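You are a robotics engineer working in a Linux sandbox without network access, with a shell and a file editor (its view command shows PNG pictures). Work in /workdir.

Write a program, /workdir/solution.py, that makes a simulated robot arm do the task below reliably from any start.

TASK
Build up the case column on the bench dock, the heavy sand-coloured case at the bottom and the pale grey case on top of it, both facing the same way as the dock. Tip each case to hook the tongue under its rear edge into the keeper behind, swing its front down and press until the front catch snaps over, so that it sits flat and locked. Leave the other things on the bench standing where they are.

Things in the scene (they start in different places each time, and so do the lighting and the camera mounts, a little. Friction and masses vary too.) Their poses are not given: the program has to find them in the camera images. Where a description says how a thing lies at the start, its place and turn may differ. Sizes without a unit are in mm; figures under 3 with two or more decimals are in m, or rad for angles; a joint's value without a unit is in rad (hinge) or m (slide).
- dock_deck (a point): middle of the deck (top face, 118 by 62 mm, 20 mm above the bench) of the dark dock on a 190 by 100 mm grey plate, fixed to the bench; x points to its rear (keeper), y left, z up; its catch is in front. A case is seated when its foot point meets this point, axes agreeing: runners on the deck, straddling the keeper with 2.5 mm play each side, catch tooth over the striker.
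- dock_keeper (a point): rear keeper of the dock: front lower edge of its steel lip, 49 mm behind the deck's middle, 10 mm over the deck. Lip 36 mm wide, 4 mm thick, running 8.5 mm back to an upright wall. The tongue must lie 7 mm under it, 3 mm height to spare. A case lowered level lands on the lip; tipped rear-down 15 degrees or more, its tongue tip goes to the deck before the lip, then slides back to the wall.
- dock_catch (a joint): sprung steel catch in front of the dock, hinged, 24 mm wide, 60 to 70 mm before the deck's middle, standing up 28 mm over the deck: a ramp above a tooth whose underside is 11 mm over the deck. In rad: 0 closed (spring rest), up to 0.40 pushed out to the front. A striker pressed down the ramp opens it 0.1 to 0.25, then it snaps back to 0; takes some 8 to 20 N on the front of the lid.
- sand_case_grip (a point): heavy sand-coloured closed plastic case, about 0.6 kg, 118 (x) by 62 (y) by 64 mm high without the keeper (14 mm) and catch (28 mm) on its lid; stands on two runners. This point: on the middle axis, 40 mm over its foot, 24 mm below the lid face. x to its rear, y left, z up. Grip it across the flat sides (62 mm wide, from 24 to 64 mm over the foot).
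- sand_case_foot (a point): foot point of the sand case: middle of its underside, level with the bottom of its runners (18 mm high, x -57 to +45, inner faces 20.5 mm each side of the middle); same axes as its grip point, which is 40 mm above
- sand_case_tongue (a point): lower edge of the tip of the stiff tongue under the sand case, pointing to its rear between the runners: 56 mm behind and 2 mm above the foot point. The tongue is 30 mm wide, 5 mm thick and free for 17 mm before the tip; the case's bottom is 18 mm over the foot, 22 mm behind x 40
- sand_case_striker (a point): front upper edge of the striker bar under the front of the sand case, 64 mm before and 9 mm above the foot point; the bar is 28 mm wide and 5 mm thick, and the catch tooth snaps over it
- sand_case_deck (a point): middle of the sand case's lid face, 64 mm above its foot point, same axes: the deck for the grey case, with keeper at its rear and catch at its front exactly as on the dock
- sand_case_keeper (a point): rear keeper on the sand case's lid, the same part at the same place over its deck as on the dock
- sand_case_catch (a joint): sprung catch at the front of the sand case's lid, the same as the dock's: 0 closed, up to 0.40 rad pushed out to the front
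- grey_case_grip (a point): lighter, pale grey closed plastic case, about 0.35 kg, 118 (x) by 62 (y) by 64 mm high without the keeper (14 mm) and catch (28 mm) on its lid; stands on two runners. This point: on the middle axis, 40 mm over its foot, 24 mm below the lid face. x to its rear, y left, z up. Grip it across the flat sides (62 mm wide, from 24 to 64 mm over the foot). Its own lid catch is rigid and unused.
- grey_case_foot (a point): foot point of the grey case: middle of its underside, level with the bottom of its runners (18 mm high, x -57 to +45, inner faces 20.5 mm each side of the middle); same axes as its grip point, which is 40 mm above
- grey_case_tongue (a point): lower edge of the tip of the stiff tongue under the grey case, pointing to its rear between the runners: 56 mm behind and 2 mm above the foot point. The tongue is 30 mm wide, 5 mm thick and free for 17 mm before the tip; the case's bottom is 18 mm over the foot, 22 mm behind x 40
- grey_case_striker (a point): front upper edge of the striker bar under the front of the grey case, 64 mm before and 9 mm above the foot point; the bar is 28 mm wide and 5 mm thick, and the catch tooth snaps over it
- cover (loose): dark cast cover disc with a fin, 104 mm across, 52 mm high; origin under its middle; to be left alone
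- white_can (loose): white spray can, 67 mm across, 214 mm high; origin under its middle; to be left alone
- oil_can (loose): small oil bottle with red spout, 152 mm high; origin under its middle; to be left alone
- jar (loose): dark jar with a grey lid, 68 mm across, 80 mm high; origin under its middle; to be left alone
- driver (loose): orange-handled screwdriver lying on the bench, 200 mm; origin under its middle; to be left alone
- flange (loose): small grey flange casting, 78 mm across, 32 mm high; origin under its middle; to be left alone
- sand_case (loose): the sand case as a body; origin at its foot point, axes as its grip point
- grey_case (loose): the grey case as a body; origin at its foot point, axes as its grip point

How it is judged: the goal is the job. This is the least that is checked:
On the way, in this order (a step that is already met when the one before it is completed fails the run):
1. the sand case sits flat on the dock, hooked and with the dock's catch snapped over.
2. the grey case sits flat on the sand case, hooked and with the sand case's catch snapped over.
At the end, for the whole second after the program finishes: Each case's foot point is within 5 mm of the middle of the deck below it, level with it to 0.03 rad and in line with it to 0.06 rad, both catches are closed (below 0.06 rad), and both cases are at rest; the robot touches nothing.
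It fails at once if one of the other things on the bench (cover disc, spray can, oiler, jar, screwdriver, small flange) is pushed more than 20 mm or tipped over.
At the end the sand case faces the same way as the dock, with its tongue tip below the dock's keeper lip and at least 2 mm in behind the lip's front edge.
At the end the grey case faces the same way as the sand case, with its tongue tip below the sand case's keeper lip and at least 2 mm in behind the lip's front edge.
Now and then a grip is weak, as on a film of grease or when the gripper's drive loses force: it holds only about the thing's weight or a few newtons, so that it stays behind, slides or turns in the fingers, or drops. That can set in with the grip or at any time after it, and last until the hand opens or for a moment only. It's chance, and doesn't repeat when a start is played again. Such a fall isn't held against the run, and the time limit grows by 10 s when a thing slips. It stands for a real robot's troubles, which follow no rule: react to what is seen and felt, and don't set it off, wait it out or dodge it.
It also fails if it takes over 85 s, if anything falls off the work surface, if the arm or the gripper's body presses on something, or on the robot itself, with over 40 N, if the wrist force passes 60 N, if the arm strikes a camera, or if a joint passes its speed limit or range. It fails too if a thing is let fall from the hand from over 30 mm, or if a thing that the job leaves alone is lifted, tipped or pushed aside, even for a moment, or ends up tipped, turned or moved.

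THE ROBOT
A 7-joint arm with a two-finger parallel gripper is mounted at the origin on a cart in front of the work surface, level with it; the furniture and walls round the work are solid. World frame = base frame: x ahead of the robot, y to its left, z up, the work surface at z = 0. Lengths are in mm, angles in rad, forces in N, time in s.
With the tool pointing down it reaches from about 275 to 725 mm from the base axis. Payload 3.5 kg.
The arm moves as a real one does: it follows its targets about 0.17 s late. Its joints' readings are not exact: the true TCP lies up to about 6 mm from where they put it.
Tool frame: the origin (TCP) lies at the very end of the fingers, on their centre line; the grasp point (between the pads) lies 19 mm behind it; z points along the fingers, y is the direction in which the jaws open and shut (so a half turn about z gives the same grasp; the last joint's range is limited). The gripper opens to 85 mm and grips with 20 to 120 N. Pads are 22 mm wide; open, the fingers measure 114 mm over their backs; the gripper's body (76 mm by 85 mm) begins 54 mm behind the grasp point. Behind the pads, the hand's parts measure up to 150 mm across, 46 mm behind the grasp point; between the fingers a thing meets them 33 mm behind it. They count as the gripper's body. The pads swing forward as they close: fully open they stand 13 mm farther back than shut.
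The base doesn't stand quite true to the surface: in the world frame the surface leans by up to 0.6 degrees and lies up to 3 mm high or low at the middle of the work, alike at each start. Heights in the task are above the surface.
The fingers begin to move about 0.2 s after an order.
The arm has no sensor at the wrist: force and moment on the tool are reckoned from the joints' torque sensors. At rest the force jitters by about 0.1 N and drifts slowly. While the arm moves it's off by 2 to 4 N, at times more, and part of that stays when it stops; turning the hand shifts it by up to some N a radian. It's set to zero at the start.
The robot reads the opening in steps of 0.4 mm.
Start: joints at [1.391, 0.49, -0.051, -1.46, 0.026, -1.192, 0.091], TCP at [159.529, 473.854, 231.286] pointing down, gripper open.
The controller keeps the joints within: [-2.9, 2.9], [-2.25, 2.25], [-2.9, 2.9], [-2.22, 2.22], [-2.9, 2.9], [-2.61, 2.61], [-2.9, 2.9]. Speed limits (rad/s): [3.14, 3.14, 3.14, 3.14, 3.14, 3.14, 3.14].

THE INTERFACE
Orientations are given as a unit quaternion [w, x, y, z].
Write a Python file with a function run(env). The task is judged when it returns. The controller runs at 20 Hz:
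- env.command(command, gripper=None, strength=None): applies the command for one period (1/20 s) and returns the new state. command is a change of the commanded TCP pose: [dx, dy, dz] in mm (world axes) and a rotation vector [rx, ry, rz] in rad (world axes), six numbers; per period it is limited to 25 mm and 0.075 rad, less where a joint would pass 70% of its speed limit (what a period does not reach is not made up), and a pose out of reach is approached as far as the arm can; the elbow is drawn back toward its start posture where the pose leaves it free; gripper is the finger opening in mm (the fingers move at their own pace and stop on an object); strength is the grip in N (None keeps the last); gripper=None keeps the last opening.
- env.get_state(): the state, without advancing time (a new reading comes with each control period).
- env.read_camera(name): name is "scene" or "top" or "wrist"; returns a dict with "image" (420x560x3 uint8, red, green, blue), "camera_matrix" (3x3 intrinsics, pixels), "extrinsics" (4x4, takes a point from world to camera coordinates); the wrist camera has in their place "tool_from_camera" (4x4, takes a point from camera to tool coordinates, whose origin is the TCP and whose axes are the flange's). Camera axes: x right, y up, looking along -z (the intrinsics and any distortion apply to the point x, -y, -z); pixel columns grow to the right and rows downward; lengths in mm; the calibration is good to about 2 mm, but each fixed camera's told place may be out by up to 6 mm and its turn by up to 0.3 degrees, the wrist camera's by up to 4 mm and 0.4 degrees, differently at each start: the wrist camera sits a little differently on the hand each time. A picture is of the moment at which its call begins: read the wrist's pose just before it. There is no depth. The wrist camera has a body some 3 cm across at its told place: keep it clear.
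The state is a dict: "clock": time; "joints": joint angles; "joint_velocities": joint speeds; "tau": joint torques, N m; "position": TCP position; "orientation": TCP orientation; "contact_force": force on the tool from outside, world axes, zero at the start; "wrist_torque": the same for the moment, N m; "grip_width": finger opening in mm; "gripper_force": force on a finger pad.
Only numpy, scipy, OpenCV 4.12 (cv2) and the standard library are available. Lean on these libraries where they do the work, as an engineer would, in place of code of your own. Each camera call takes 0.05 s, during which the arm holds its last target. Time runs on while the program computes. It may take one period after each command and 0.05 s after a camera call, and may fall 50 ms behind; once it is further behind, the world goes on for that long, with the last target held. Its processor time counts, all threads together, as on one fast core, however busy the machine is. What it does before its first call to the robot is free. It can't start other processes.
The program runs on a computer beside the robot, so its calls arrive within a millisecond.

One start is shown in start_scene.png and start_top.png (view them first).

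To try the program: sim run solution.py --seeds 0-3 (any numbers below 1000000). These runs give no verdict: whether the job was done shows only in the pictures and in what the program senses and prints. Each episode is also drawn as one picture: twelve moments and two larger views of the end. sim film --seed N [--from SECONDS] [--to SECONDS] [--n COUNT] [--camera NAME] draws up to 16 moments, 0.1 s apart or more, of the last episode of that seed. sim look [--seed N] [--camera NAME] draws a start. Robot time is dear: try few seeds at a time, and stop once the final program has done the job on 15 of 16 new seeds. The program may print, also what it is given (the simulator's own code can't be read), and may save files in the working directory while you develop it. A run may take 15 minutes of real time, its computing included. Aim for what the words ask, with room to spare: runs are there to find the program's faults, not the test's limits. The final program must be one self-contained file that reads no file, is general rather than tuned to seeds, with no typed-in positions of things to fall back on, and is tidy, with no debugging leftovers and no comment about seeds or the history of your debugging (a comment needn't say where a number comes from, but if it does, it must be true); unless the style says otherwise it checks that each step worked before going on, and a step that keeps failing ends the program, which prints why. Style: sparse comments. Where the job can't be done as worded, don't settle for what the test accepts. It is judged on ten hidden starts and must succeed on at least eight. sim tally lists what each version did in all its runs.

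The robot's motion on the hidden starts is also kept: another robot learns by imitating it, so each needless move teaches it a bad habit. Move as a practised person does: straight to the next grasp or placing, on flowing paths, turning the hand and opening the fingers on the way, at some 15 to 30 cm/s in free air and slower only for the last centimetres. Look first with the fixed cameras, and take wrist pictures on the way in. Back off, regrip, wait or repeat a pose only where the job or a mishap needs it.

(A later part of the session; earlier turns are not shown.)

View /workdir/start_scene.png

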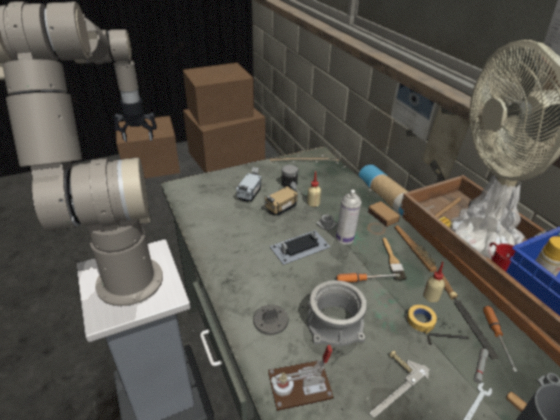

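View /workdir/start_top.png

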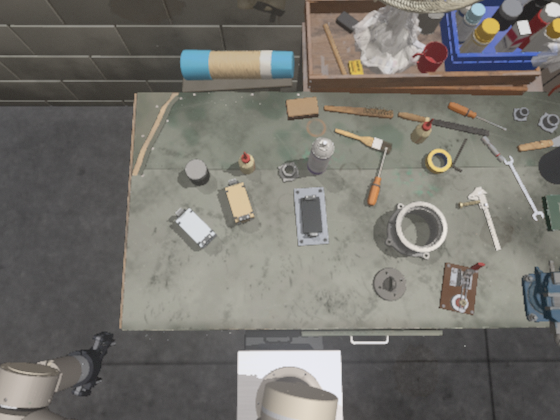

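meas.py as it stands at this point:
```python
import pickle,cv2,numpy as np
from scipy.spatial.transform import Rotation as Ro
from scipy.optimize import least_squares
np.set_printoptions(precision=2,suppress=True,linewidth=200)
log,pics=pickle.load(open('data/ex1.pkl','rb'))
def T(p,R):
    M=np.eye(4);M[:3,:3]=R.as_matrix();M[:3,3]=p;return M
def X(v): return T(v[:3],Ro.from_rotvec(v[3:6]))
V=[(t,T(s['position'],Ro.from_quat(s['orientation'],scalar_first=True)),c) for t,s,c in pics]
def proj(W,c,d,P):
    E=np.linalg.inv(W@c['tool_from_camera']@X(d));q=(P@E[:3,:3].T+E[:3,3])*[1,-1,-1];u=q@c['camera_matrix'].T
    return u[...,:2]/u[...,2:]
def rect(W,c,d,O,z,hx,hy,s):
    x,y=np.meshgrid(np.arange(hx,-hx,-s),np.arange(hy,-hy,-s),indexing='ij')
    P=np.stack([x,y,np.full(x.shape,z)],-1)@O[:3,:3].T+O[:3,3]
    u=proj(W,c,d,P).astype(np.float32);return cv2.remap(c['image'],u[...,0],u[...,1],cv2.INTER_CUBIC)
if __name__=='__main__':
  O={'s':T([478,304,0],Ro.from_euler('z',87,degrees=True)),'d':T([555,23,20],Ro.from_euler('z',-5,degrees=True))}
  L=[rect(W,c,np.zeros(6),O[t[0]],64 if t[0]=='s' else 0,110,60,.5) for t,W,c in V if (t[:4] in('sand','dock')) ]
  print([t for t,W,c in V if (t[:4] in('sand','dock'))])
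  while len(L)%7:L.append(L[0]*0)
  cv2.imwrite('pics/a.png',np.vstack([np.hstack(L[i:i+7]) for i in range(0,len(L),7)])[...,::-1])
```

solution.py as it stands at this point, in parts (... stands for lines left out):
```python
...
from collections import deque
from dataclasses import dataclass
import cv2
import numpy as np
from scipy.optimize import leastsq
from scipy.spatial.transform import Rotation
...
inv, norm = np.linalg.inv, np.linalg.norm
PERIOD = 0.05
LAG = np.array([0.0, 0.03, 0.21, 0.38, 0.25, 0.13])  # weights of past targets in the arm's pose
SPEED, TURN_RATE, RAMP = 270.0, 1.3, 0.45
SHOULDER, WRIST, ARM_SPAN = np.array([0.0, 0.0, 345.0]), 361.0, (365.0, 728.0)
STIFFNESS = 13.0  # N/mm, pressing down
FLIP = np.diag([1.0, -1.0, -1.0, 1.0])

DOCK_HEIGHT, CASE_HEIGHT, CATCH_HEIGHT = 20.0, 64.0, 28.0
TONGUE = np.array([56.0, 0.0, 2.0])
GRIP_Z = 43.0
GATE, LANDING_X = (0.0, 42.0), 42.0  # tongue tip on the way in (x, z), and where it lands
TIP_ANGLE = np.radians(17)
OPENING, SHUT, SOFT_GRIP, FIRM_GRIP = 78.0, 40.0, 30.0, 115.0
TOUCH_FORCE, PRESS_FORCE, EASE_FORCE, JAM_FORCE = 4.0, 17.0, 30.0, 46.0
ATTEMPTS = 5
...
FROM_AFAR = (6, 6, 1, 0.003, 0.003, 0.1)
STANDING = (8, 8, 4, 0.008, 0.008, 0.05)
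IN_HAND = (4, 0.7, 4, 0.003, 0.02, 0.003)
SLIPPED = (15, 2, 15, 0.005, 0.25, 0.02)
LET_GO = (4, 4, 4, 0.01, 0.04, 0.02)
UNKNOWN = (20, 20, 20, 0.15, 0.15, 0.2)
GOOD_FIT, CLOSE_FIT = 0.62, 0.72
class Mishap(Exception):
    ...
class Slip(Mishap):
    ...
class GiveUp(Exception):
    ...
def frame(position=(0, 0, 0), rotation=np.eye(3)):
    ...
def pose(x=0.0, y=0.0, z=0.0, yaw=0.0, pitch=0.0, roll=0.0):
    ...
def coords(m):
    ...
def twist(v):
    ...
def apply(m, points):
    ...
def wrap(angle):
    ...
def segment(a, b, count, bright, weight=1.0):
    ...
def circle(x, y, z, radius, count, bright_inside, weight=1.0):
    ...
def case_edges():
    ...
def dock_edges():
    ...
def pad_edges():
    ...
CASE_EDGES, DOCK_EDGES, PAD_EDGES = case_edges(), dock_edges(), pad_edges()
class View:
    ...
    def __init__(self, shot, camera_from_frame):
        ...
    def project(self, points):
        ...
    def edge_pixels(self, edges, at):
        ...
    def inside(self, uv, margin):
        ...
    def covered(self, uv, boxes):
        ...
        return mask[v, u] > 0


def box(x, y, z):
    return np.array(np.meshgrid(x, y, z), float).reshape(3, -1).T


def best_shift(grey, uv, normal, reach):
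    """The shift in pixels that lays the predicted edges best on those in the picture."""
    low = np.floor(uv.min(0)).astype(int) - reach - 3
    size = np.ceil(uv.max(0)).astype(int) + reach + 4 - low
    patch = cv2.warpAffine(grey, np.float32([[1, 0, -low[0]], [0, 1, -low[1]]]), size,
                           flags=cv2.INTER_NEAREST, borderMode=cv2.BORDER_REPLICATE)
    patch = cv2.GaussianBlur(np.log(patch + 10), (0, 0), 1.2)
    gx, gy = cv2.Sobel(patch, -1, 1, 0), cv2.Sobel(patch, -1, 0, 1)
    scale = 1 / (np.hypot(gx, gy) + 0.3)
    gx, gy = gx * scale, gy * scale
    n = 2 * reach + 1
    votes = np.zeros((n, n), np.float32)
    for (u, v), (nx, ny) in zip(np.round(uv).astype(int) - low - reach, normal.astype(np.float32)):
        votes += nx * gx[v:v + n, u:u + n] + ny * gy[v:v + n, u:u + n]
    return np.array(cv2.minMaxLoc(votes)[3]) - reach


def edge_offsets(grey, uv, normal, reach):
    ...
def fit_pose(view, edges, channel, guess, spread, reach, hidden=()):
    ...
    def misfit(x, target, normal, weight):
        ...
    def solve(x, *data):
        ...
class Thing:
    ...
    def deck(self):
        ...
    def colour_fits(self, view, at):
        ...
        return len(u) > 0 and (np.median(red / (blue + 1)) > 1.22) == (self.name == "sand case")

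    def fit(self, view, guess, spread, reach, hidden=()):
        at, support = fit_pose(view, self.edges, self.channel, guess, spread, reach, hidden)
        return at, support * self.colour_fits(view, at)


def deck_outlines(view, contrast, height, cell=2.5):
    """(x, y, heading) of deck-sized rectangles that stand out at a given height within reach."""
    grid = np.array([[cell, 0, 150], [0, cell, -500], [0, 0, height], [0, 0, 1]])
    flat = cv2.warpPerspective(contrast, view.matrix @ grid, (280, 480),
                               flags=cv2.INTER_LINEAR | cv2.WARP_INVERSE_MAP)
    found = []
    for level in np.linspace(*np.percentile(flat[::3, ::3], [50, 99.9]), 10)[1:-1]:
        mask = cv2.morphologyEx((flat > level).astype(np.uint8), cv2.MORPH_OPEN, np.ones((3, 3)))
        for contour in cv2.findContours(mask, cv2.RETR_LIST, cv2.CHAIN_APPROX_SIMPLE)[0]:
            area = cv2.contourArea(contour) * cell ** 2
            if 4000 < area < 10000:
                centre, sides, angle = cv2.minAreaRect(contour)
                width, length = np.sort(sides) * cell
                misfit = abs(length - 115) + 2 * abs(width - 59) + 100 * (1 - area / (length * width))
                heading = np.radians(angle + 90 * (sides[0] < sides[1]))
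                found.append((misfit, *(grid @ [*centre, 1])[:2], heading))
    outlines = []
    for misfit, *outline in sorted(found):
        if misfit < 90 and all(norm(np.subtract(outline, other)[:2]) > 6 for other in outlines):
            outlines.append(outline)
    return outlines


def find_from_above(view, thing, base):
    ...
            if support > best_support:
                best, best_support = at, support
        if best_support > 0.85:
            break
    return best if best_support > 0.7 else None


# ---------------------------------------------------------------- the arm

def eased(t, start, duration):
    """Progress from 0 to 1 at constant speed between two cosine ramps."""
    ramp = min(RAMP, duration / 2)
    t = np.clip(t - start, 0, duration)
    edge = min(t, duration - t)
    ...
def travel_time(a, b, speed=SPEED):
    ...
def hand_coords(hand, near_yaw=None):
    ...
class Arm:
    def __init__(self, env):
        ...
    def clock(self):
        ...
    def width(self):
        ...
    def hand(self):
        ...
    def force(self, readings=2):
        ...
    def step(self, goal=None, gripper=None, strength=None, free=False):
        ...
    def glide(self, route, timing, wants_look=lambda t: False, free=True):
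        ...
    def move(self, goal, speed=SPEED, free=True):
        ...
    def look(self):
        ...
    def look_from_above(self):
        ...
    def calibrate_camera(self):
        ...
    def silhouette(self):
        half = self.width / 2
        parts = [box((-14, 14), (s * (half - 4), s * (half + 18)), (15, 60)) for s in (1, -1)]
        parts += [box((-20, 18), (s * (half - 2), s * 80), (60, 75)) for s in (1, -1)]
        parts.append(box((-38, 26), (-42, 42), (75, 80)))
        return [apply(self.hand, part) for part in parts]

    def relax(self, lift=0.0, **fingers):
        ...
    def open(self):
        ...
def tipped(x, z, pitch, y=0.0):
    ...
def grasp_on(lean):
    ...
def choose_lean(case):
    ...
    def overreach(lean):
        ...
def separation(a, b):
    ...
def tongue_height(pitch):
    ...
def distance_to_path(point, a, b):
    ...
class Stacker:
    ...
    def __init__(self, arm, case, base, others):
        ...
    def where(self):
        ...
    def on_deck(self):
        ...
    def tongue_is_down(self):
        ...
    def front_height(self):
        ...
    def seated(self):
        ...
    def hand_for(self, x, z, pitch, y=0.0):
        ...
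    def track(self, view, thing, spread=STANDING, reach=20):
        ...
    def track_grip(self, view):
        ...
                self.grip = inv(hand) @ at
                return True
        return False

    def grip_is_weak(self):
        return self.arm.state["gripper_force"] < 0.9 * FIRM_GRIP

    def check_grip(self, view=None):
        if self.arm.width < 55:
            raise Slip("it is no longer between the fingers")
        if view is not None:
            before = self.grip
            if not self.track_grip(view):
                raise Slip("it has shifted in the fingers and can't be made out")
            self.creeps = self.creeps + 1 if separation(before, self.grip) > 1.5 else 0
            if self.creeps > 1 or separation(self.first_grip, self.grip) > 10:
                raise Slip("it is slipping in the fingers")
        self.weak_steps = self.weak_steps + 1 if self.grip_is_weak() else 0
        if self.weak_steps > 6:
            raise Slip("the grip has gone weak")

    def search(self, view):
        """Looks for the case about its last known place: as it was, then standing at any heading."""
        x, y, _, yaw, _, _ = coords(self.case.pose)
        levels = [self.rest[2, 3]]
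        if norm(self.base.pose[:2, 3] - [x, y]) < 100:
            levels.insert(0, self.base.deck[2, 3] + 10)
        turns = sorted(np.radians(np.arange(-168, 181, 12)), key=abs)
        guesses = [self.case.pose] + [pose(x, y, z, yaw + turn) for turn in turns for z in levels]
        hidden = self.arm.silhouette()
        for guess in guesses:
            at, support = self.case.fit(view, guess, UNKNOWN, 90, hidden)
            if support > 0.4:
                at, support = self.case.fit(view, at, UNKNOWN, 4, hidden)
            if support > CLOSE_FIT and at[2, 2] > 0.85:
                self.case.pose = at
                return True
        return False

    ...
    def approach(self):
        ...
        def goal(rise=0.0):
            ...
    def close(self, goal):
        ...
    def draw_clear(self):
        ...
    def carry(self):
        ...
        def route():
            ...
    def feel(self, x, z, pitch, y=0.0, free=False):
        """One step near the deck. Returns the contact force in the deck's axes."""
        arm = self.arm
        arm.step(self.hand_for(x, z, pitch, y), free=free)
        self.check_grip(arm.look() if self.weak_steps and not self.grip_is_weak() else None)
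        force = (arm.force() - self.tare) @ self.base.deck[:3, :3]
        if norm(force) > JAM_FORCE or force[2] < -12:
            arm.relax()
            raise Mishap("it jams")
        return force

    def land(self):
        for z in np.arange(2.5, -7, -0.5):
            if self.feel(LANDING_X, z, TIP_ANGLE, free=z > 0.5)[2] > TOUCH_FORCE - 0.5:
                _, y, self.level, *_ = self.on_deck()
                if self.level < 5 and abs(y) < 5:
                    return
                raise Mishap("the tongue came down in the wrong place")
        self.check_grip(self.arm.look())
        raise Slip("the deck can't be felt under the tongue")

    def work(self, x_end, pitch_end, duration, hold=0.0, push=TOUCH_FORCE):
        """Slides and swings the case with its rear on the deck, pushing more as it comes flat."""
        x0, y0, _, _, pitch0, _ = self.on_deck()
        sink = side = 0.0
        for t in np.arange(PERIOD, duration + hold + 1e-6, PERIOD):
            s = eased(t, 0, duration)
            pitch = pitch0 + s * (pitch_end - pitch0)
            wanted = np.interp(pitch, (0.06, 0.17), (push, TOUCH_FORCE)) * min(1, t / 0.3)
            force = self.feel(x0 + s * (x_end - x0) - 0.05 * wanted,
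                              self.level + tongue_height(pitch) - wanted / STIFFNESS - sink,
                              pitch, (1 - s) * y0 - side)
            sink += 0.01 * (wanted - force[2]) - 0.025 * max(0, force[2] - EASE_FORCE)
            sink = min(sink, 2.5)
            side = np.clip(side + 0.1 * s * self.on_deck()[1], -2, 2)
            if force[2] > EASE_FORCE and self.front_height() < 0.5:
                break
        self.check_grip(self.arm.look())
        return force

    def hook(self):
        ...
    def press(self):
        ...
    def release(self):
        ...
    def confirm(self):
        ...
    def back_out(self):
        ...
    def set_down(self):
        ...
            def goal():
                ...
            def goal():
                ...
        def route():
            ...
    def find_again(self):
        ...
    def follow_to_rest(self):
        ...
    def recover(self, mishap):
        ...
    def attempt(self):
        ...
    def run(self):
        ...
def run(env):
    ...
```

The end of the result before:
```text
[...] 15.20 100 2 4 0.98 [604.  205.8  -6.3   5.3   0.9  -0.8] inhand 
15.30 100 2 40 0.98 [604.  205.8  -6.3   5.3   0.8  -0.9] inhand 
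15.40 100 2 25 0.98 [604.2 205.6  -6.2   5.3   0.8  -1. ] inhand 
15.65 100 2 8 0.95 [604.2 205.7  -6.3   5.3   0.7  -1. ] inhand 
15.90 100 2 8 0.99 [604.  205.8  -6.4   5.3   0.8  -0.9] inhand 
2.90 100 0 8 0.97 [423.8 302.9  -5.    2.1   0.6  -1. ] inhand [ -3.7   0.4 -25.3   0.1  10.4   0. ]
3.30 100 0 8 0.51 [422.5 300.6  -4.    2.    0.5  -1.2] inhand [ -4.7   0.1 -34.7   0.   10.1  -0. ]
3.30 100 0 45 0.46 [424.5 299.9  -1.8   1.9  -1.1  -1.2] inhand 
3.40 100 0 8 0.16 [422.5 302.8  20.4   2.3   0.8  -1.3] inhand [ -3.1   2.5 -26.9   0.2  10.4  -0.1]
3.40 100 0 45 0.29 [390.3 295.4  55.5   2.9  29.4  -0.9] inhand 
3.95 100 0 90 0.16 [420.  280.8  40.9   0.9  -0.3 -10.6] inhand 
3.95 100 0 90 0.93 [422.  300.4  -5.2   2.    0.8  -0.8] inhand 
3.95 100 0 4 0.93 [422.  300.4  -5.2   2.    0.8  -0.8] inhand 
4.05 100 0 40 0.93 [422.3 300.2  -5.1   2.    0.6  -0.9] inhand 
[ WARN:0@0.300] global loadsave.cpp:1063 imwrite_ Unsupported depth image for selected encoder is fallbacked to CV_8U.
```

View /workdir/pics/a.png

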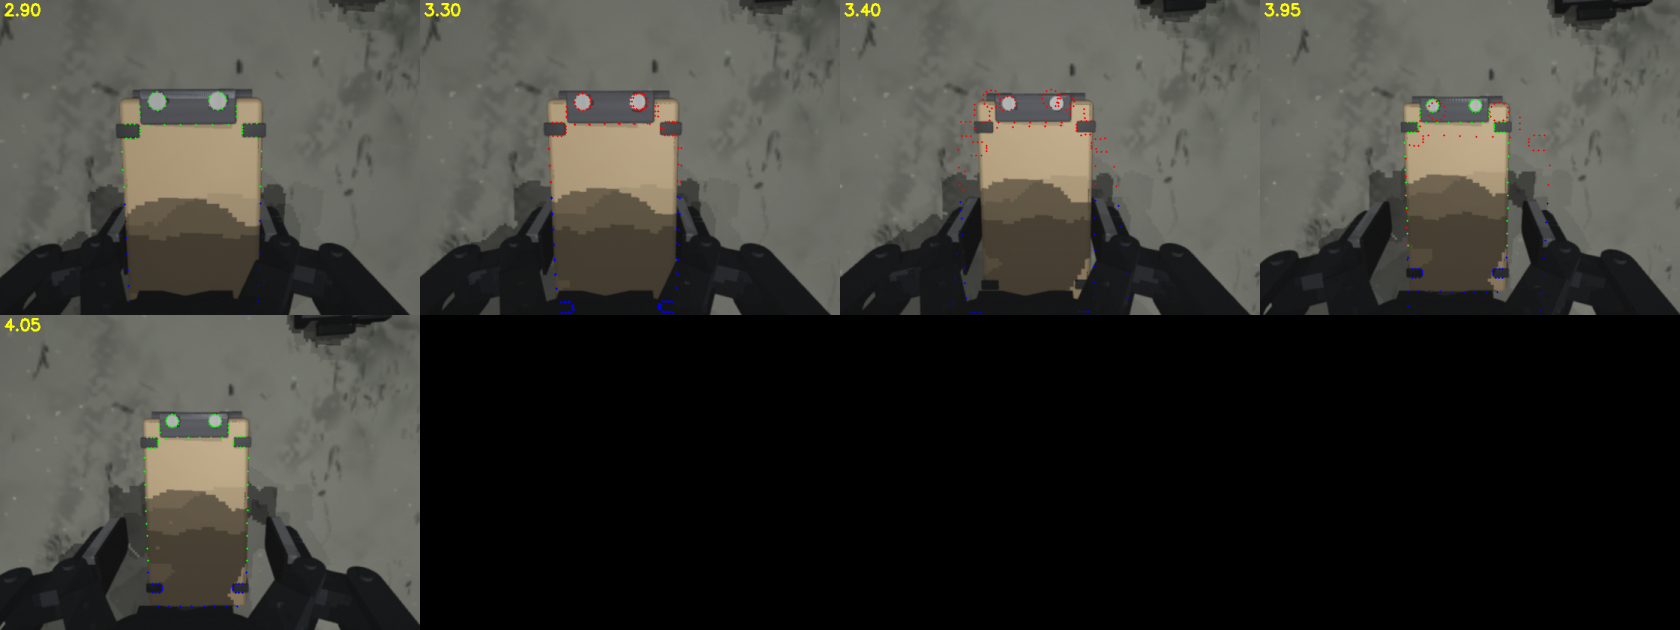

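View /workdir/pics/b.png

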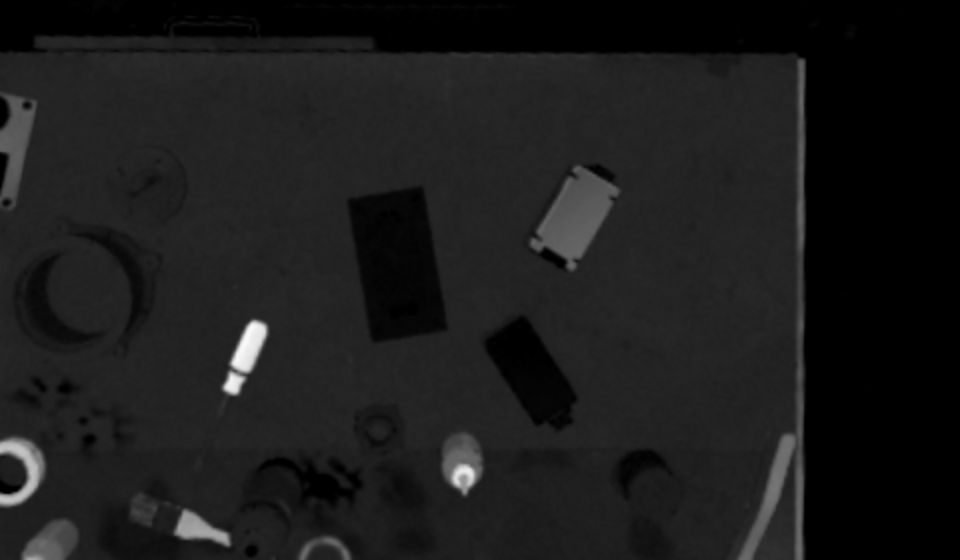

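```bash
cd /workdir; cat > t3.py <<'E'
import pickle,glob,numpy as np,cv2,solution as S
np.set_printoptions(precision=2,suppress=True,linewidth=200)
def col(v,at):
    uv=v.project(S.apply(at,S.box((10,25,38),(-14,0,14),[64])));u,w=uv[v.inside(uv,0)].astype(int).T
    return np.median(v.image[w,u].astype(float),0)
for i in range(16):
    c=pickle.load(open(f'data/s{i}.pkl','rb'))['top'];v=S.View(c,c['extrinsics']);r,_,b=cv2.split(v.image.astype(np.float32))
    s=S.deck_outlines(v,r-b,64)[0];g=[o for o in S.deck_outlines(v,b,64) if np.hypot(o[0]-s[0],o[1]-s[1])>50][0]
    a,b=col(v,S.pose(s[0],s[1],0,s[2])),col(v,S.pose(g[0],g[1],0,g[2]));m=np.median(v.image[180:300,150:400].reshape(-1,3),0);print(i,a,b,'%.2f %.2f bench %.2f'%(a[0]/a[2],b[0]/b[2],m[0]/m[2]))
for k in glob.glob('data/run_*.pkl'):
    log,pics,fits=pickle.load(open(k,'rb'));R={0:[],2:[]}
    for i,M,n,ch,guess,spread,reach,hidden,at,sup in fits:
        if n==100 and sup>.8 and reach>3:
            v=S.View(pics[i][2],np.eye(4));v.matrix=M;c=col(v,at);R[ch].append(c[0]/c[2])
    print(k,[(round(min(r),2),round(max(r),2)) for r in R.values() if r])
E
python3 t3.py
```

```text
0 [223. 208. 179.] [220. 224. 228.] 1.25 0.96 bench 1.05
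1 [210. 190. 153.] [212. 215. 214.] 1.37 0.99 bench 1.10
2 [228. 212. 181.] [222. 226. 229.] 1.26 0.97 bench 1.06
3 [223. 207. 179.] [223. 226. 232.] 1.25 0.96 bench 1.03
4 [229. 212. 180.] [230. 234. 238.] 1.27 0.97 bench 1.05
5 [228. 208. 173.] [232. 234. 236.] 1.32 0.98 bench 1.08
6 [213. 197. 170.] [216. 215. 219.] 1.25 0.99 bench 1.03
7 [210. 193. 164.] [208. 213. 217.] 1.28 0.96 bench 1.04
8 [234. 225. 191.] [235. 235. 233.] 1.23 1.01 bench 1.11
9 [227. 210. 179.] [237. 241. 243.] 1.27 0.98 bench 1.06
10 [215. 196. 164.] [223. 226. 228.] 1.31 0.98 bench 1.07
11 [206. 188. 156.] [207. 212. 217.] 1.32 0.95 bench 1.05
12 [221. 205. 174.] [232. 237. 242.] 1.27 0.96 bench 1.04
13 [218. 204. 176.] [213. 219. 223.] 1.24 0.96 bench 1.04
14 [215. 196. 162.] [219. 222. 226.] 1.33 0.97 bench 1.07
15 [228. 212. 181.] [227. 231. 233.] 1.26 0.97 bench 1.06
data/run_190761.pkl [(np.float64(1.34), np.float64(1.42))]
data/run_186170.pkl [(np.float64(1.02), np.float64(1.45)), (np.float64(0.94), np.float64(0.95))]
data/run_191616.pkl [(np.float64(1.2), np.float64(1.46)), (np.float64(0.97), np.float64(0.99))]
data/run_188263.pkl [(np.float64(0.92), np.float64(1.45)), (np.float64(0.92), np.float64(0.95))]
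data/run_189773.pkl [(np.float64(0.95), np.float64(1.46)), (np.float64(0.93), np.float64(0.94))]
data/run_194246.pkl []
data/run_187873.pkl [(np.float64(0.94), np.float64(1.42)), (np.float64(0.93), np.float64(0.95))]
```

```bash
cd /workdir; cat > ed.py <<'E'
s=open('solution.py').read()
def rep(a,b):
    global s
    assert s.count(a)>=1,a
    s=s.replace(a,b)
def between(a,b,new):
    global s
    i=s.index(a);j=s.index(b,i);s=s[:i]+new+s[j:]
def save(): open('solution.py','w').write(s)
E
python3 - <<'E'
from ed import *
rep("> 1.22)","> 1.12)")
rep('''        return at, support * self.colour_fits(view, at)
''','''        if 0.3 < support < 0.75:
            return fit_pose(view, self.edges, self.channel, at, spread, 2, hidden)
        return at, support
''')
between("            if support > 0.4:","                self.case.pose = at","""            if support > CLOSE_FIT and at[2, 2] > 0.85 and self.case.colour_fits(view, at):
""")
rep("box((-38, 26), (-42, 42), (75, 80))","box((-38, 12), (-42, 42), (75, 80))")
rep("[50, 99.9]), 10)[1:-1]","[50, 99.9]), 14)[1:-1]")
rep("def check_grip(self, view=None):","def check_grip(self, view=None, supported=False):")
rep("if self.weak_steps > 6:","if self.weak_steps > (6 if supported else 1):")
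rep("""        self.check_grip(arm.look() if self.weak_steps and not self.grip_is_weak() else None)
""","""        may_have_shifted = self.weak_steps and not self.grip_is_weak()
        self.check_grip(arm.look() if may_have_shifted else None, supported=True)
""")
rep("self.check_grip(self.arm.look())","self.check_grip(self.arm.look(), supported=True)")
save()
E
time sim look --seed 100 --camera top; python3 -c "
import cv2,glob,os;f=max(glob.glob('pics/*'),key=os.path.getmtime);print(f,cv2.imread(f).shape)"
```

```text
picture: /workdir/pics/look_1.png
pics/look_1.png (420, 560, 3)

real	0m2.600s
user	0m0.020s
sys	0m0.015s
```

```bash
cd /workdir; mkdir -p looks; for i in $(seq 100 179); do f=$(sim look --seed $i --camera top | sed 's/picture: //'); mv $f looks/$i.png; done; cat > t4.py <<'E'
import pickle,glob,numpy as np,cv2,solution as S
np.set_printoptions(precision=0,suppress=True,linewidth=200)
c=pickle.load(open('data/s4.pkl','rb'))['top'];tiles=[];rows=[]
for i in range(100,180):
    c['image']=cv2.imread(f'looks/{i}.png')[...,::-1].copy();v=S.View(c,c['extrinsics']);P=[];sup=[]
    for t,b in((S.Thing("dock",S.DOCK_EDGES,2,0.),20),(S.Thing("sand case",S.CASE_EDGES,0,64),0),(S.Thing("grey case",S.CASE_EDGES,2,64),0)):
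        at=S.find_from_above(v,t,b)
        if at is None: print(i,t.name,'MISSING');at=np.eye(4)
        sup+=[t.fit(v,at,S.FROM_AFAR,3)[1],t.fit(v,at@S.pose(yaw=np.pi),S.FROM_AFAR,3)[1]];P.append(at)
    C=[S.coords(p) for p in P]
    rows.append([i,*sup,np.degrees(C[0][3]),C[0][0],C[0][1],np.linalg.norm(C[1][:2]-C[2][:2]),*[x for k in(1,2) for x in(np.hypot(*C[k][:2]),np.degrees(S.wrap(C[k][3]-np.arctan2(C[k][1],C[k][0]))),np.degrees(S.choose_lean(P[k])),np.linalg.norm(C[k][:2]-C[0][:2]))]])
R=np.array(rows);np.set_printoptions(precision=2);print(R.min(0));print(R.max(0));print('margin',(R[:,1:7:2]-R[:,2:7:2]).min(0))
np.set_printoptions(precision=0)
for r in R:
    if r[10]<140 or max(abs(r[12]),abs(r[16]))>168 or min(r[13],r[17])<8 or min(r[14],r[18])<190: print(r[0],r[7:])
E
python3 t4.py
```

```text
102 grey case MISSING
119 dock MISSING
121 dock MISSING
135 dock MISSING
146 dock MISSING
158 dock MISSING
167 dock MISSING
177 dock MISSING
179 dock MISSING
[ 100.      0.08    0.06    0.73    0.52    0.2     0.24  -20.95    0.   -235.13  106.25  462.85 -179.85    4.    130.82    0.   -176.16   -6.    141.29]
[179.     0.96   0.81   1.     0.72   1.     0.71  17.21 641.38  65.3  562.42 692.56 171.12  10.   663.66 727.16 176.22  10.   680.81]
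margin [-0.06  0.14 -0.04]
101.0 [   5.  496. -123.  202.  539. -122.   10.  182.  513.   -2.   10.  364.]
106.0 [-13. 527.   8. 258. 613. -34.  10. 131. 606. -36.  10. 343.]
112.0 [ -21.  505.   30.  279.  529.  -59.   10.  333.  614. -133.   10.  149.]
114.0 [   3.  561. -114.  249.  641.  -22.   10.  450.  651. -176.    9.  235.]
117.0 [  13.  469. -147.  106.  599.   83.   10.  421.  513.  -97.   10.  428.]
122.0 [ -10.  623. -139.  331.  524.  162.   10.  563.  721.  101.   -6.  382.]
123.0 [   7.  599.  -57.  214.  580.  -84.   10.  298.  685. -153.    4.  160.]
125.0 [ -14.  567. -108.  183.  619. -138.   10.  190.  509.   86.   10.  313.]
127.0 [ -12.  518. -169.  146.  693.  126.    4.  464.  552. -115.   10.  425.]
132.0 [-10. 625.  40. 323. 581. 144.  10. 413. 704.  93.  10. 167.]
133.0 [   4.  513. -127.  119.  630.  -49.   10.  419.  511.  104.   10.  375.]
135.0 [   0.    0.    0.  201.  618.   66.   10.  618.  681. -176.    4.  681.]
137.0 [   9.  584.  -50.  293.  501. -173.   10.  464.  666.  -83.   10.  288.]
138.0 [  13.  575.   51.  138.  663. -164.    7.  158.  601.   23.   10.  240.]
143.0 [ -18.  500.  -82.  341.  550. -180.   10.  139.  516.   51.   10.  444.]
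144.0 [  6. 509. -86. 250. 573. 171.  10. 189. 604. -82.  10. 423.]
146.0 [   0.    0.    0.  306.  664.  164.    7.  664.  504. -162.   10.  504.]
150.0 [ -7. 487.  42. 163. 567.  12.  10. 170. 685. -92.  10. 206.]
151.0 [   5.  641. -151.  259.  537.   38.   10.  427.  702. -120.    2.  258.]
152.0 [ -2. 526.  65. 210. 564. 138.  10. 266. 638. 145.  10. 141.]
156.0 [ -17.  504.  -16.  212.  583. -174.   10.  221.  618. -111.   10.  416.]
157.0 [   4.  551.  -83.  228.  603. -176.   10.  407.  694.   57.   10.  276.]
162.0 [  4. 485. -40. 123. 542. -17.  10. 163. 509. -18.  10. 260.]
163.0 [   7.  474. -205.  342.  591.    6.   10.  309.  590.  176.   10.  599.]
164.0 [ -15.  502. -184.  159.  581.   65.   10.  317.  544.  171.   10.  442.]
166.0 [-12. 590. -35. 177. 633.  59.  10. 303. 666.  25.  10. 161.]
168.0 [  7. 530. -48. 124. 682. 113.  10. 345. 560. -41.  10. 267.]
170.0 [  -8.  565.  -54.  203.  501.  -74.   10.  327.  632. -171.   10.  209.]
178.0 [  -3.  536.  -49.  125.  616. -170.   10.  232.  538.  -14.   10.  292.]
179.0 [  0.   0.   0. 131. 647.  49.  10. 647. 534.  10.  10. 534.]
```

```bash
cd /workdir; python3 - <<'E'
import cv2,numpy as np
L=[cv2.resize(cv2.imread(f'looks/{i}.png')[100:330,130:410],None,fx=1.7,fy=1.7,interpolation=cv2.INTER_CUBIC) for i in(102,119,121,135,146,158,167,177,179,117,106,133,143,152,122,162)]
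cv2.imwrite('pics/a.png',np.vstack([np.hstack(L[i:i+4]) for i in range(0,16,4)]))
E
```

View /workdir/pics/a.png

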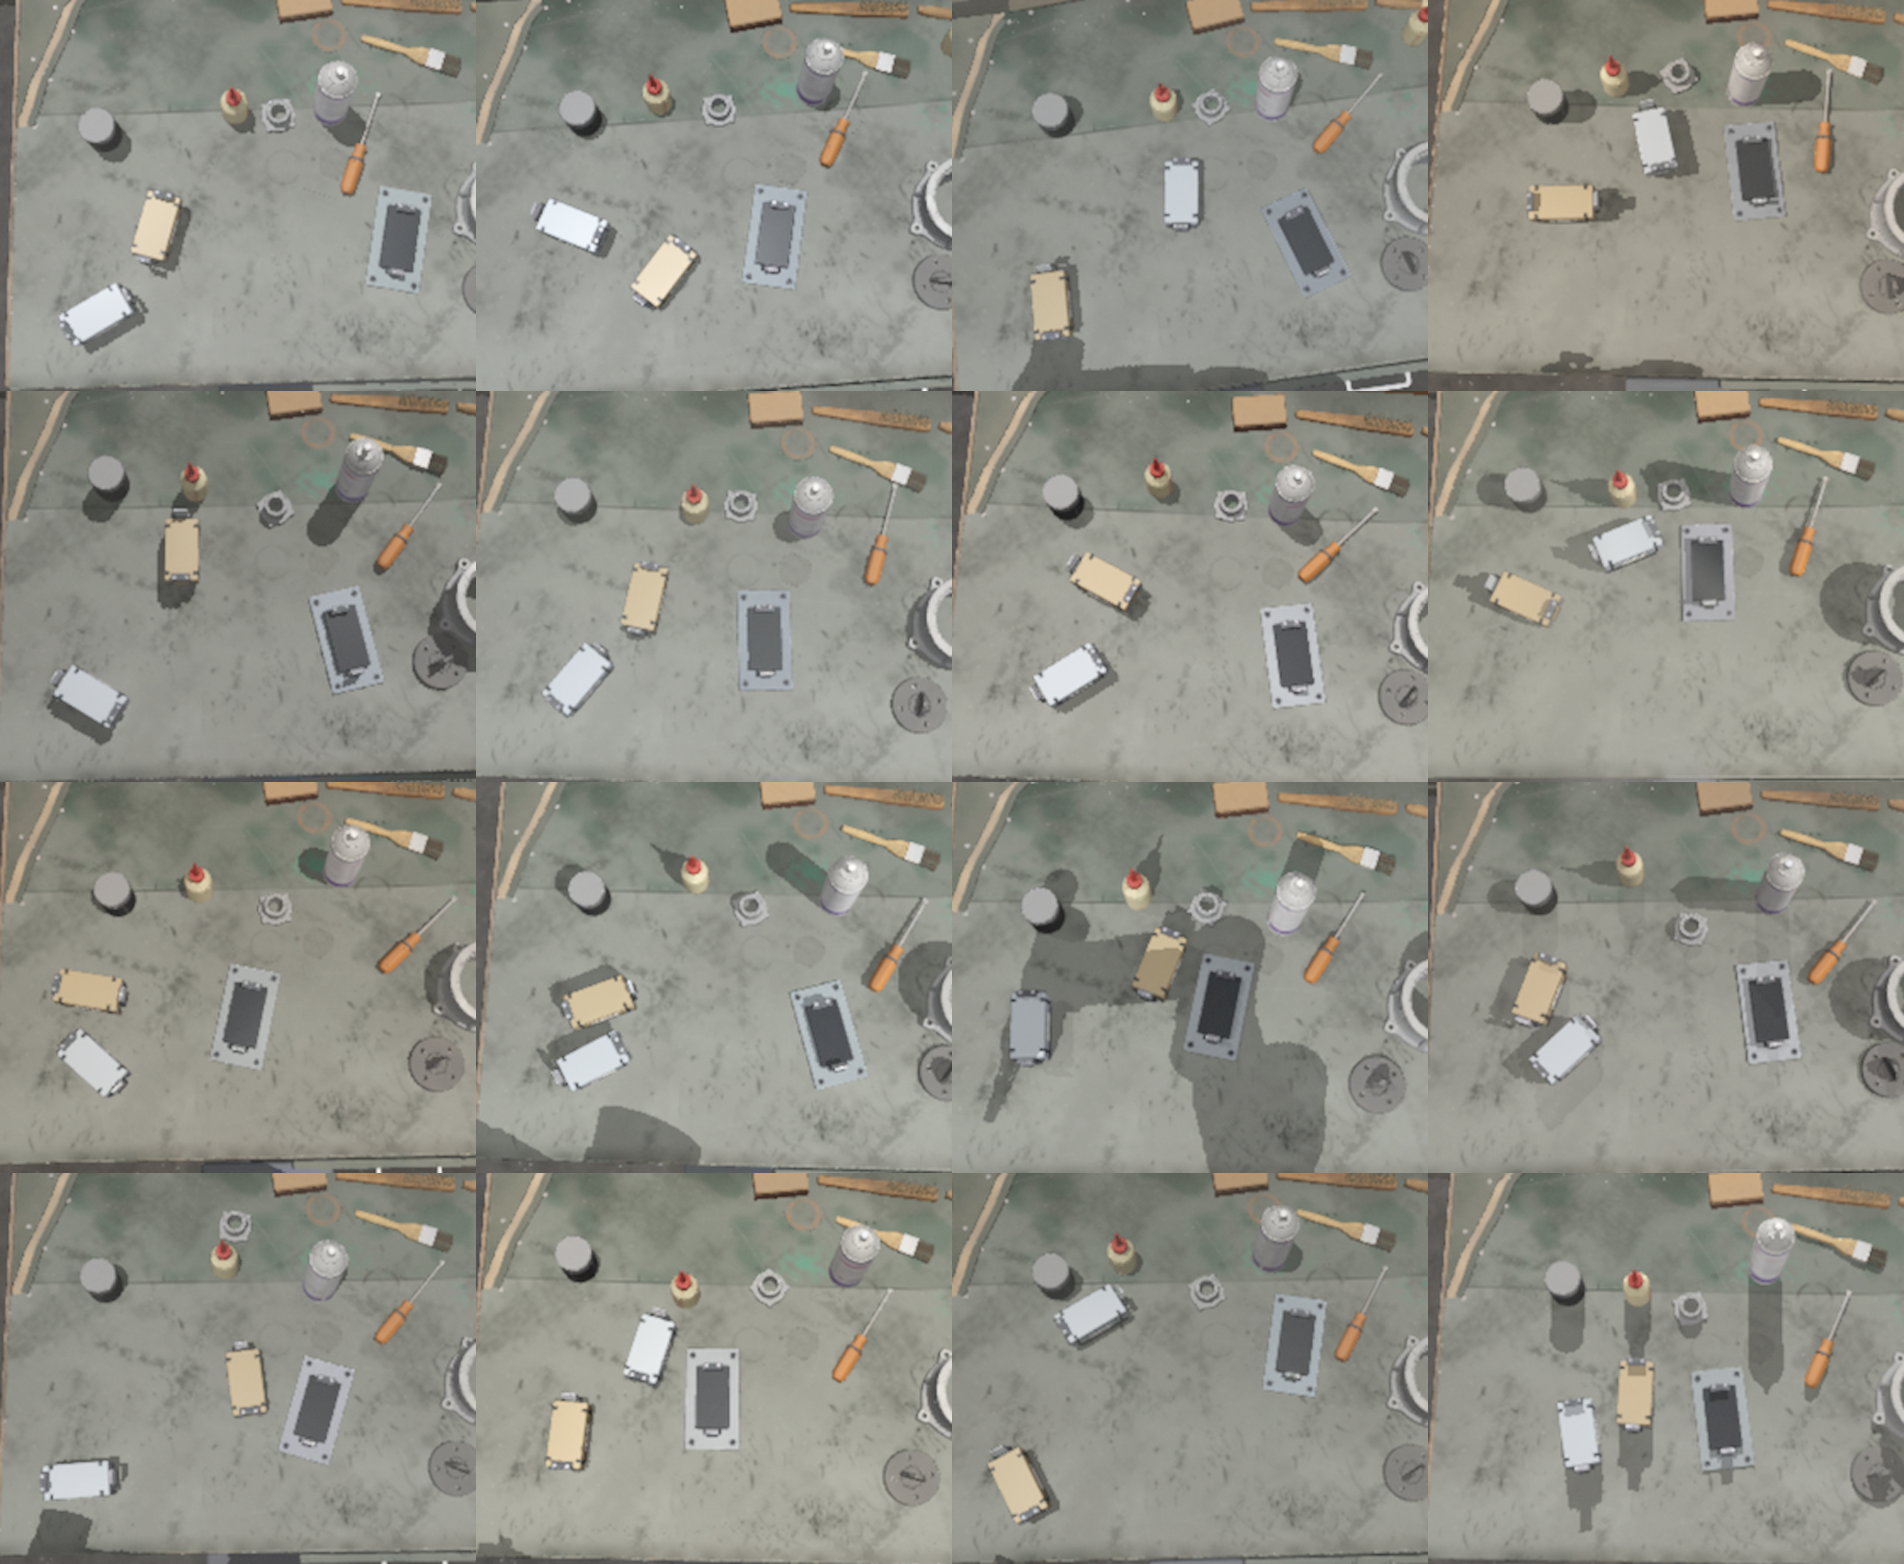

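```bash
cd /workdir; python3 - <<'E'
from ed import *
rep('''    patch = cv2.GaussianBlur(np.log(patch + 10), (0, 0), 1.2)
    gx, gy = cv2.Sobel(patch, -1, 1, 0), cv2.Sobel(patch, -1, 0, 1)
    scale = 1 / (np.hypot(gx, gy) + 0.3)
    gx, gy = gx * scale, gy * scale
''','''    gx, gy = edge_field(patch, 1.2)
''')
rep('''def best_shift(''','''def edge_field(grey, blur):
    """The direction to the brighter side at each pixel, alike in light and shade."""
    smooth = cv2.GaussianBlur(np.log(grey + 10), (0, 0), blur)
    gx, gy = cv2.Sobel(smooth, -1, 1, 0), cv2.Sobel(smooth, -1, 0, 1)
    scale = 1 / (np.hypot(gx, gy) + 0.3)
    return gx * scale, gy * scale


def best_shift(''')
between('def deck_outlines(','# ---------------------------------------------------------------- the arm','''def plan_view(view, picture, height, cell=4.0):
    """The picture laid flat at a height over the arm's reach, and the map from its cells to there."""
    grid = np.array([[cell, 0, 200], [0, cell, -500], [0, 0, height], [0, 0, 1]])
    flat = cv2.warpPerspective(picture, view.matrix @ grid, (int(680 / cell), int(1100 / cell)),
                               flags=cv2.INTER_LINEAR | cv2.WARP_INVERSE_MAP)
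    return flat, grid


def likely_places(view, thing, base, count=5):
    """The places and headings, to a half turn, at which the thing's long edges match best."""
    edges = thing.edges[thing.edges[:, 2] < thing.face - 0.5]
    flat, grid = plan_view(view, view.image[..., thing.channel], base + edges[:, 2].mean())
    field = np.dstack(edge_field(flat.astype(np.float32), 0.8))
    cell = grid[0, 0]
    half = int(norm(edges[:, :2], axis=1).max() / cell) + 2
    headings = np.radians(np.arange(0, 180, 6))
    scores = []
    for heading in headings:
        turn = pose(yaw=heading)[:2, :2]
        u, v = np.round(edges[:, :2] @ turn.T / cell).astype(int).T + half
        template = np.zeros((2 * half + 1, 2 * half + 1, 2), np.float32)
        np.add.at(template, (v, u), edges[:, 6:8] @ turn.T)
        scores.append(cv2.matchTemplate(field, template, cv2.TM_CCORR))
    best, heading = np.max(scores, 0), headings[np.argmax(scores, 0)]
    for _ in range(count):
        u, v = cv2.minMaxLoc(best)[3]
        yield pose(*(grid @ [u + half, v + half, 1])[:2], base, heading[v, u])
        cv2.circle(best, (u, v), 4, 0, -1)


def find_from_above(view, thing, base):
    fits = [thing.fit(view, place @ pose(yaw=turn), FROM_AFAR, 2)
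            for place in likely_places(view, thing, base) if thing.colour_fits(view, place)
            for turn in (0, np.pi)]
    at, support = max(fits, key=lambda fit: fit[1], default=(None, 0.0))
    return at if support > GOOD_FIT else None


def find_spouts(view):
    """The oil bottle stands taller than a case is carried; its red spout gives it away."""
    flat, grid = plan_view(view, view.image, SPOUT_HEIGHT)
    hue, saturation, _ = cv2.split(cv2.cvtColor(flat, cv2.COLOR_RGB2HSV))
    red = ((hue < 7) | (hue > 170)) & (saturation > 110)
    _, _, stats, centres = cv2.connectedComponentsWithStats(red.astype(np.uint8))
    return [(grid @ [*centre, 1])[:2] for centre in centres[1:][stats[1:, cv2.CC_STAT_AREA] > 5]]


''')
rep("TONGUE = np","SPOUT_HEIGHT, CARRY_HEIGHT, SWEEP = 120.0, 112.0, 125.0  # SWEEP: berth given to a spout\nTONGUE = np")
save()
E
cat >> t4.py <<'E'
import time
tiles=[]
for i in range(100,180):
    c['image']=cv2.imread(f'looks/{i}.png')[...,::-1].copy();v=S.View(c,c['extrinsics']);print(i,np.array(S.find_spouts(v)).ravel(),end='; ')
print();print(R[np.argsort(R[:,1])[:6],:7]*100);print(R[np.argsort(R[:,1]-R[:,2])[:6],:7]*100)
t=time.time();S.find_from_above(v,S.Thing("dock",S.DOCK_EDGES,2,0.),20);print(time.time()-t)
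t=time.time();S.find_from_above(v,S.Thing("grey case",S.CASE_EDGES,2,64.),0);print(time.time()-t)
E
sed -i 's/^for r in R:/for r in []:/' t4.py; OMP_NUM_THREADS=1 python3 t4.py
```

```text
109 sand case MISSING
120 sand case MISSING
132 sand case MISSING
133 sand case MISSING
141 sand case MISSING
146 dock MISSING
158 sand case MISSING
[ 100.      0.11    0.17    0.08    0.09    0.69    0.46  -20.96    0.   -235.14  105.65    0.   -179.96    4.    130.82  479.98 -176.17   -6.    141.28]
[179.     0.96   0.81   1.     0.72   1.     0.71  23.25 641.56  65.3  703.8  692.54 171.12  10.   663.67 727.13 176.21  10.   598.64]
margin [-0.06 -0.11  0.07]
100 [ 870. -390.  734.  158.]; 101 [ 846. -412.  784.  132.]; 102 [ 859. -460.  736.   64.]; 103 [ 814. -429.  728.  110.]; 104 [ 854. -465.  756.  126.]; 105 [ 856. -450.  756.   82.]; 106 [ 823. -424.  739.  154.]; 107 [ 790. -466.  737.   86.]; 108 [ 830. -471.  771.  131.]; 109 [ 818. -450.  730.  125.]; 110 [ 802. -446.  762.   91.]; 111 [ 843. -467.  754.   86.]; 112 [ 795. -473.  762.   36.]; 113 [ 827. -445.  766.   87.]; 114 [ 830. -454.  761.   82.]; 115 [ 826. -454.  792.   71.]; 116 [ 809. -434.  726.  125.]; 117 [ 826. -465.  762.   91.]; 118 [ 814. -434.  780.  119.]; 119 [ 858. -406.  761.  162.]; 120 [ 843. -424.  752.  131.]; 121 [ 873. -373.  745.  104.]; 122 [ 854. -427.  788.  179.]; 123 [ 838. -446.  797.  118.]; 124 [ 758. -480.  727.   91.]; 125 [ 844. -472.  792.   32.]; 126 [ 853. -430.  756.   98.]; 127 [ 849. -462.  819.  103.]; 128 [ 862. -436.  810.  114.]; 129 [ 807. -449.  722.  116.]; 130 [ 859. -419.  783.  157.]; 131 [ 834. -454.  780.   35.]; 132 [ 826. -435.  780.   84.]; 133 [ 830. -436.  778.  122.]; 134 [ 826. -466.  732.   89.]; 135 [ 836. -446.  795.  149.]; 136 [ 823. -442.  813.  118.]; 137 [ 854. -449.  781.   53.]; 138 [ 816. -439.  733.   99.]; 139 [ 798. -456.  737.  117.]; 140 [ 834. -433.  806.  114.]; 141 [ 846. -406.  744.  148.]; 142 [ 834. -418.  781.   90.]; 143 [ 849. -444.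  773.   80.]; 144 [ 834. -429.  784.  138.]; 145 [ 835. -435.  798.  147.]; 146 [ 841. -431.  767.  136.]; 147 [ 829. -421.  744.  104.]; 148 [ 841. -461.  753.   42.]; 149 [ 812. -448.  723.  114.]; 150 [ 830. -454.  766.  128.]; 151 [ 854. -462.  811.  126.]; 152 [ 826. -456.  718.  110.]; 153 [ 834. -426.  738.   98.]; 154 [ 814. -438.  775.  130.]; 155 [ 823. -448.  748.  135.]; 156 [ 818. -446.  790.  158.]; 157 [ 823. -429.  768.  151.]; 158 [ 802. -437.  724.   91.]; 159 [ 781. -470.  735.   48.]; 160 [ 806. -444.  776.   56.]; 161 [ 838. -419.  734.  170.]; 162 [ 814. -453.  720.  110.]; 163 [ 804. -455.  806.  104.]; 164 [ 806. -446.  852.  249.]; 165 [ 840. -438.  808.   80.]; 166 [ 837. -438.  757.  157.]; 167 [ 791. -448.  774.  114.]; 168 [ 826. -449.  754.  110.]; 169 [ 840. -462.  783.  106.]; 170 [ 846. -447.  790.  132.]; 171 [ 861. -446.  790.   82.]; 172 [ 841. -422.  766.  112.]; 173 [ 778. -450.  731.   94.]; 174 [ 838. -427.  707.  155.]; 175 [ 830. -454.  718.   75.]; 176 [ 846. -457.  776.   80.]; 177 [ 829. -430.  754.  137.]; 178 [ 847. -428.  739.  158.]; 179 [ 854. -424.  748.  129.]; 
[[14600.    11.    17.    98.    72.    93.    64.]
 [12100.    64.    53.    75.    56.    77.    66.]
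 [13500.    66.    56.    78.    63.    96.    62.]
 [17700.    67.    63.    84.    65.    85.    58.]
 [15800.    68.    58.    11.    11.    95.    70.]
 [17900.    70.    58.    77.    53.    74.    56.]]
[[14600.    11.    17.    98.    72.    93.    64.]
 [17700.    67.    63.    84.    65.    85.    58.]
 [16700.    71.    66.    87.    59.    91.    61.]
 [12300.    73.    67.    99.    60.    99.    59.]
 [16600.    74.    67.    94.    66.    90.    64.]
 [16200.    72.    64.    79.    57.    78.    53.]]
0.16527462005615234
0.17561769485473633
```

```bash
cd /workdir; for i in $(seq 180 219); do f=$(sim look --seed $i --camera top | sed 's/picture: //'); mv $f looks/$i.png; done; cat > reg.py <<'E'
import pickle,numpy as np,cv2,solution as S
ref=pickle.load(open('data/s4.pkl','rb'))['top'];K=ref['camera_matrix'];v=S.View(ref,ref['extrinsics'])
sift=cv2.SIFT_create(contrastThreshold=.015);g=lambda im:cv2.resize(cv2.cvtColor(im,cv2.COLOR_RGB2GRAY),None,fx=2,fy=2)
m=np.zeros((840,1120),np.uint8);m[190:660,260:]=1
k0,d0=sift.detectAndCompute(g(ref['image']),m);out={}
for i in range(100,220):
    im=cv2.imread(f'looks/{i}.png')[...,::-1].copy();k,d=sift.detectAndCompute(g(im),None)
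    M=[a for a,b in cv2.BFMatcher().knnMatch(d0,d,2) if a.distance<.75*b.distance]
    a=(np.array([k0[x.queryIdx].pt for x in M])-.5)/2;b=(np.array([k[x.trainIdx].pt for x in M])-.5)/2
    P=np.c_[a,np.ones(len(a))]@np.linalg.inv(v.matrix[:,[0,1,3]]).T;P=np.c_[P[:,:2]/P[:,2:],np.zeros(len(a))]
    ok,r,t,inl=cv2.solvePnPRansac(P,b,K,None,reprojectionError=1,iterationsCount=500)
    E=np.diag([1,-1,-1,1.])@S.frame(t.ravel(),cv2.Rodrigues(r)[0]);out[i]=dict(image=im,camera_matrix=K,extrinsics=E)
    if i%20==0:print(i,len(inl),np.linalg.inv(E)[:3,3].round())
for i in range(16): out[i]=pickle.load(open(f'data/s{i}.pkl','rb'))['top']
pickle.dump(out,open('data/tops.pkl','wb'))
E
python3 reg.py; cat > t4.py <<'E'
import pickle,time,numpy as np,cv2,solution as S
np.set_printoptions(precision=0,suppress=True,linewidth=200)
rows=[];T=0
for i,c in pickle.load(open('data/tops.pkl','rb')).items():
    v=S.View(c,c['extrinsics']);P=[];sup=[]
    for t,b in((S.Thing("dock",S.DOCK_EDGES,2,0.),20),(S.Thing("sand case",S.CASE_EDGES,0,64),0),(S.Thing("grey case",S.CASE_EDGES,2,64),0)):
        t0=time.time();at=S.find_from_above(v,t,b);T+=time.time()-t0
        if at is None: print(i,t.name,'MISSING');at=np.eye(4)
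        sup+=[t.fit(v,at,S.FROM_AFAR,3)[1],t.fit(v,at@S.pose(yaw=np.pi),S.FROM_AFAR,3)[1]];P.append(at)
    C=[S.coords(p) for p in P];sp=S.find_spouts(v)
    rows.append([i,*np.multiply(sup,100),np.degrees(C[0][3]),C[0][0],C[0][1],np.linalg.norm(C[1][:2]-C[2][:2]),*[x for k in(1,2) for x in(np.hypot(*C[k][:2]),np.degrees(S.wrap(C[k][3]-np.arctan2(C[k][1],C[k][0]))),np.degrees(S.choose_lean(P[k])),np.linalg.norm(C[k][:2]-C[0][:2]),min(S.distance_to_path(s,C[k],S.apply(P[0],[-50,0,0])) for s in sp))]])
R=np.array(rows);print(T/len(R));print(R.min(0));print(R.max(0));np.save('data/R.npy',R)
for k in(1,3,5): print(R[np.argsort(R[:,k])[:3],:7]);print(R[np.argsort(R[:,k]-R[:,k+1])[:3],:7])
E
OMP_NUM_THREADS=1 python3 t4.py
```

```text
100 31 [ 395.   34. 1383.]
120 51 [ 518.   40. 1372.]
140 24 [ 345.   33. 1367.]
160 62 [ 373.   85. 1388.]
180 41 [ 372.   42. 1380.]
200 37 [ 486.   22. 1362.]
106 grey case MISSING
120 sand case MISSING
122 dock MISSING
122 grey case MISSING
132 sand case MISSING
134 dock MISSING
134 grey case MISSING
141 sand case MISSING
158 sand case MISSING
159 dock MISSING
183 sand case MISSING
183 grey case MISSING
190 dock MISSING
190 sand case MISSING
195 dock MISSING
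195 sand case MISSING
195 grey case MISSING
200 dock MISSING
205 sand case MISSING
209 dock MISSING
219 dock MISSING
219 sand case MISSING
219 grey case MISSING
0.4522975823458503
[   0.    6.    4.    0.    5.    5.    5. -174.    0. -210.    0.    0. -178.    9.    0.  113.    0. -176.   -6.    0.   94.]
[219.  97.  81. 100.  74. 100.  74. 178. 628.  71. 718. 675. 172.  10. 620. 817. 718. 177.  10. 718. 786.]
[[195.   6.   4.   5.   7.   5.   5.]
 [190.   8.   5.  19.   9.  94.  69.]
 [219.   9.  15.  14.   5.  12.   7.]]
[[134.  10.  22.  90.  58.  13.   7.]
 [209.  12.  21.  75.  56.  70.  38.]
 [219.   9.  15.  14.   5.  12.   7.]]
[[158.  68.  60.   0.  10.  99.  71.]
 [120.  78.  59.   1.  11. 100.  68.]
 [195.   6.   4.   5.   7.   5.   5.]]
[[158.  68.  60.   0.  10.  99.  71.]
 [120.  78.  59.   1.  11. 100.  68.]
 [132.  83.  70.   7.  11. 100.  68.]]
[[195.   6.   4.   5.   7.   5.   5.]
 [122.  10.  11.  92.  61.   5.   9.]
 [183.  79.  67.   9.  10.  10.  10.]]
[[122.  10.  11.  92.  61.   5.   9.]
 [195.   6.   4.   5.   7.   5.   5.]
 [183.  79.  67.   9.  10.  10.  10.]]
```

```bash
cd /workdir; python3 - <<'E'
s=open('reg.py').read()
a=s.index("    ok,r,t,inl");b=s.index("    if i%20")
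s=s[:a]+'''    H,inl=cv2.estimateAffinePartial2D(a,b,ransacReprojThreshold=4);inl=np.flatnonzero(inl)
    C0=np.linalg.inv(ref['extrinsics']);C0[:3,3]=312,55,1372
    mk=lambda x:np.linalg.inv(C0@S.twist(x*[9,9,9,.05,.05,.05]))
    x=least_squares(lambda x:np.r_[(S.View(ref,mk(x)).project(P[inl])-b[inl]).ravel()*2,x],np.zeros(6),loss='soft_l1').x
    E=mk(x);out[i]=dict(image=im,camera_matrix=K,extrinsics=E)
'''+s[b:]
s="from scipy.optimize import least_squares\n"+s.replace("contrastThreshold=.015","contrastThreshold=.006").replace("if i%20==0","if i%20==0 or len(inl)<15").replace(".75*b",".8*b")
open('reg.py','w').write(s)
E
python3 reg.py; OMP_NUM_THREADS=1 python3 t4.py
```

```text
100 746 [ 292.   69. 1371.]
120 1001 [ 321.   60. 1374.]
140 625 [ 322.   39. 1358.]
160 933 [ 312.   56. 1374.]
180 946 [ 314.   39. 1378.]
200 884 [ 320.   46. 1366.]
120 sand case MISSING
132 sand case MISSING
141 sand case MISSING
183 sand case MISSING
205 sand case MISSING
0.4007021434166852
[   0.   75.   64.    7.   10.   67.   59.  -17.  424. -211.  108.    0. -178.    9.  124.  116.  446. -176.    5.  136.   90.]
[219.  96.  79. 100. 100. 100.  99.  17. 618.  71. 665. 675. 172.  10. 594. 398. 713. 177.  10. 602. 386.]
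[[123.  75.  72. 100.  61.  98.  59.]
 [215.  77.  69. 100.  63.  90.  65.]
 [166.  78.  71.  95.  67.  90.  66.]]
[[123.  75.  72. 100.  61.  98.  59.]
 [166.  78.  71.  95.  67.  90.  66.]
 [140.  87.  79. 100.  69.  99.  69.]]
[[132.  88.  70.   7.  12.  99.  70.]
 [183.  93.  71.  11.  10.  67.  99.]
 [141.  89.  75.  11.  13.  98.  65.]]
[[143.  91.  73.  64. 100.  93.  65.]
 [158.  79.  67.  68.  98.  99.  71.]
 [132.  88.  70.   7.  12.  99.  70.]]
[[183.  93.  71.  11.  10.  67.  99.]
 [131.  85.  72.  98.  67.  88.  63.]
 [166.  78.  71.  95.  67.  90.  66.]]
[[183.  93.  71.  11.  10.  67.  99.]
 [  2.  87.  75.  96.  69.  96.  74.]
 [133.  92.  74.  96.  70.  99.  76.]]
```

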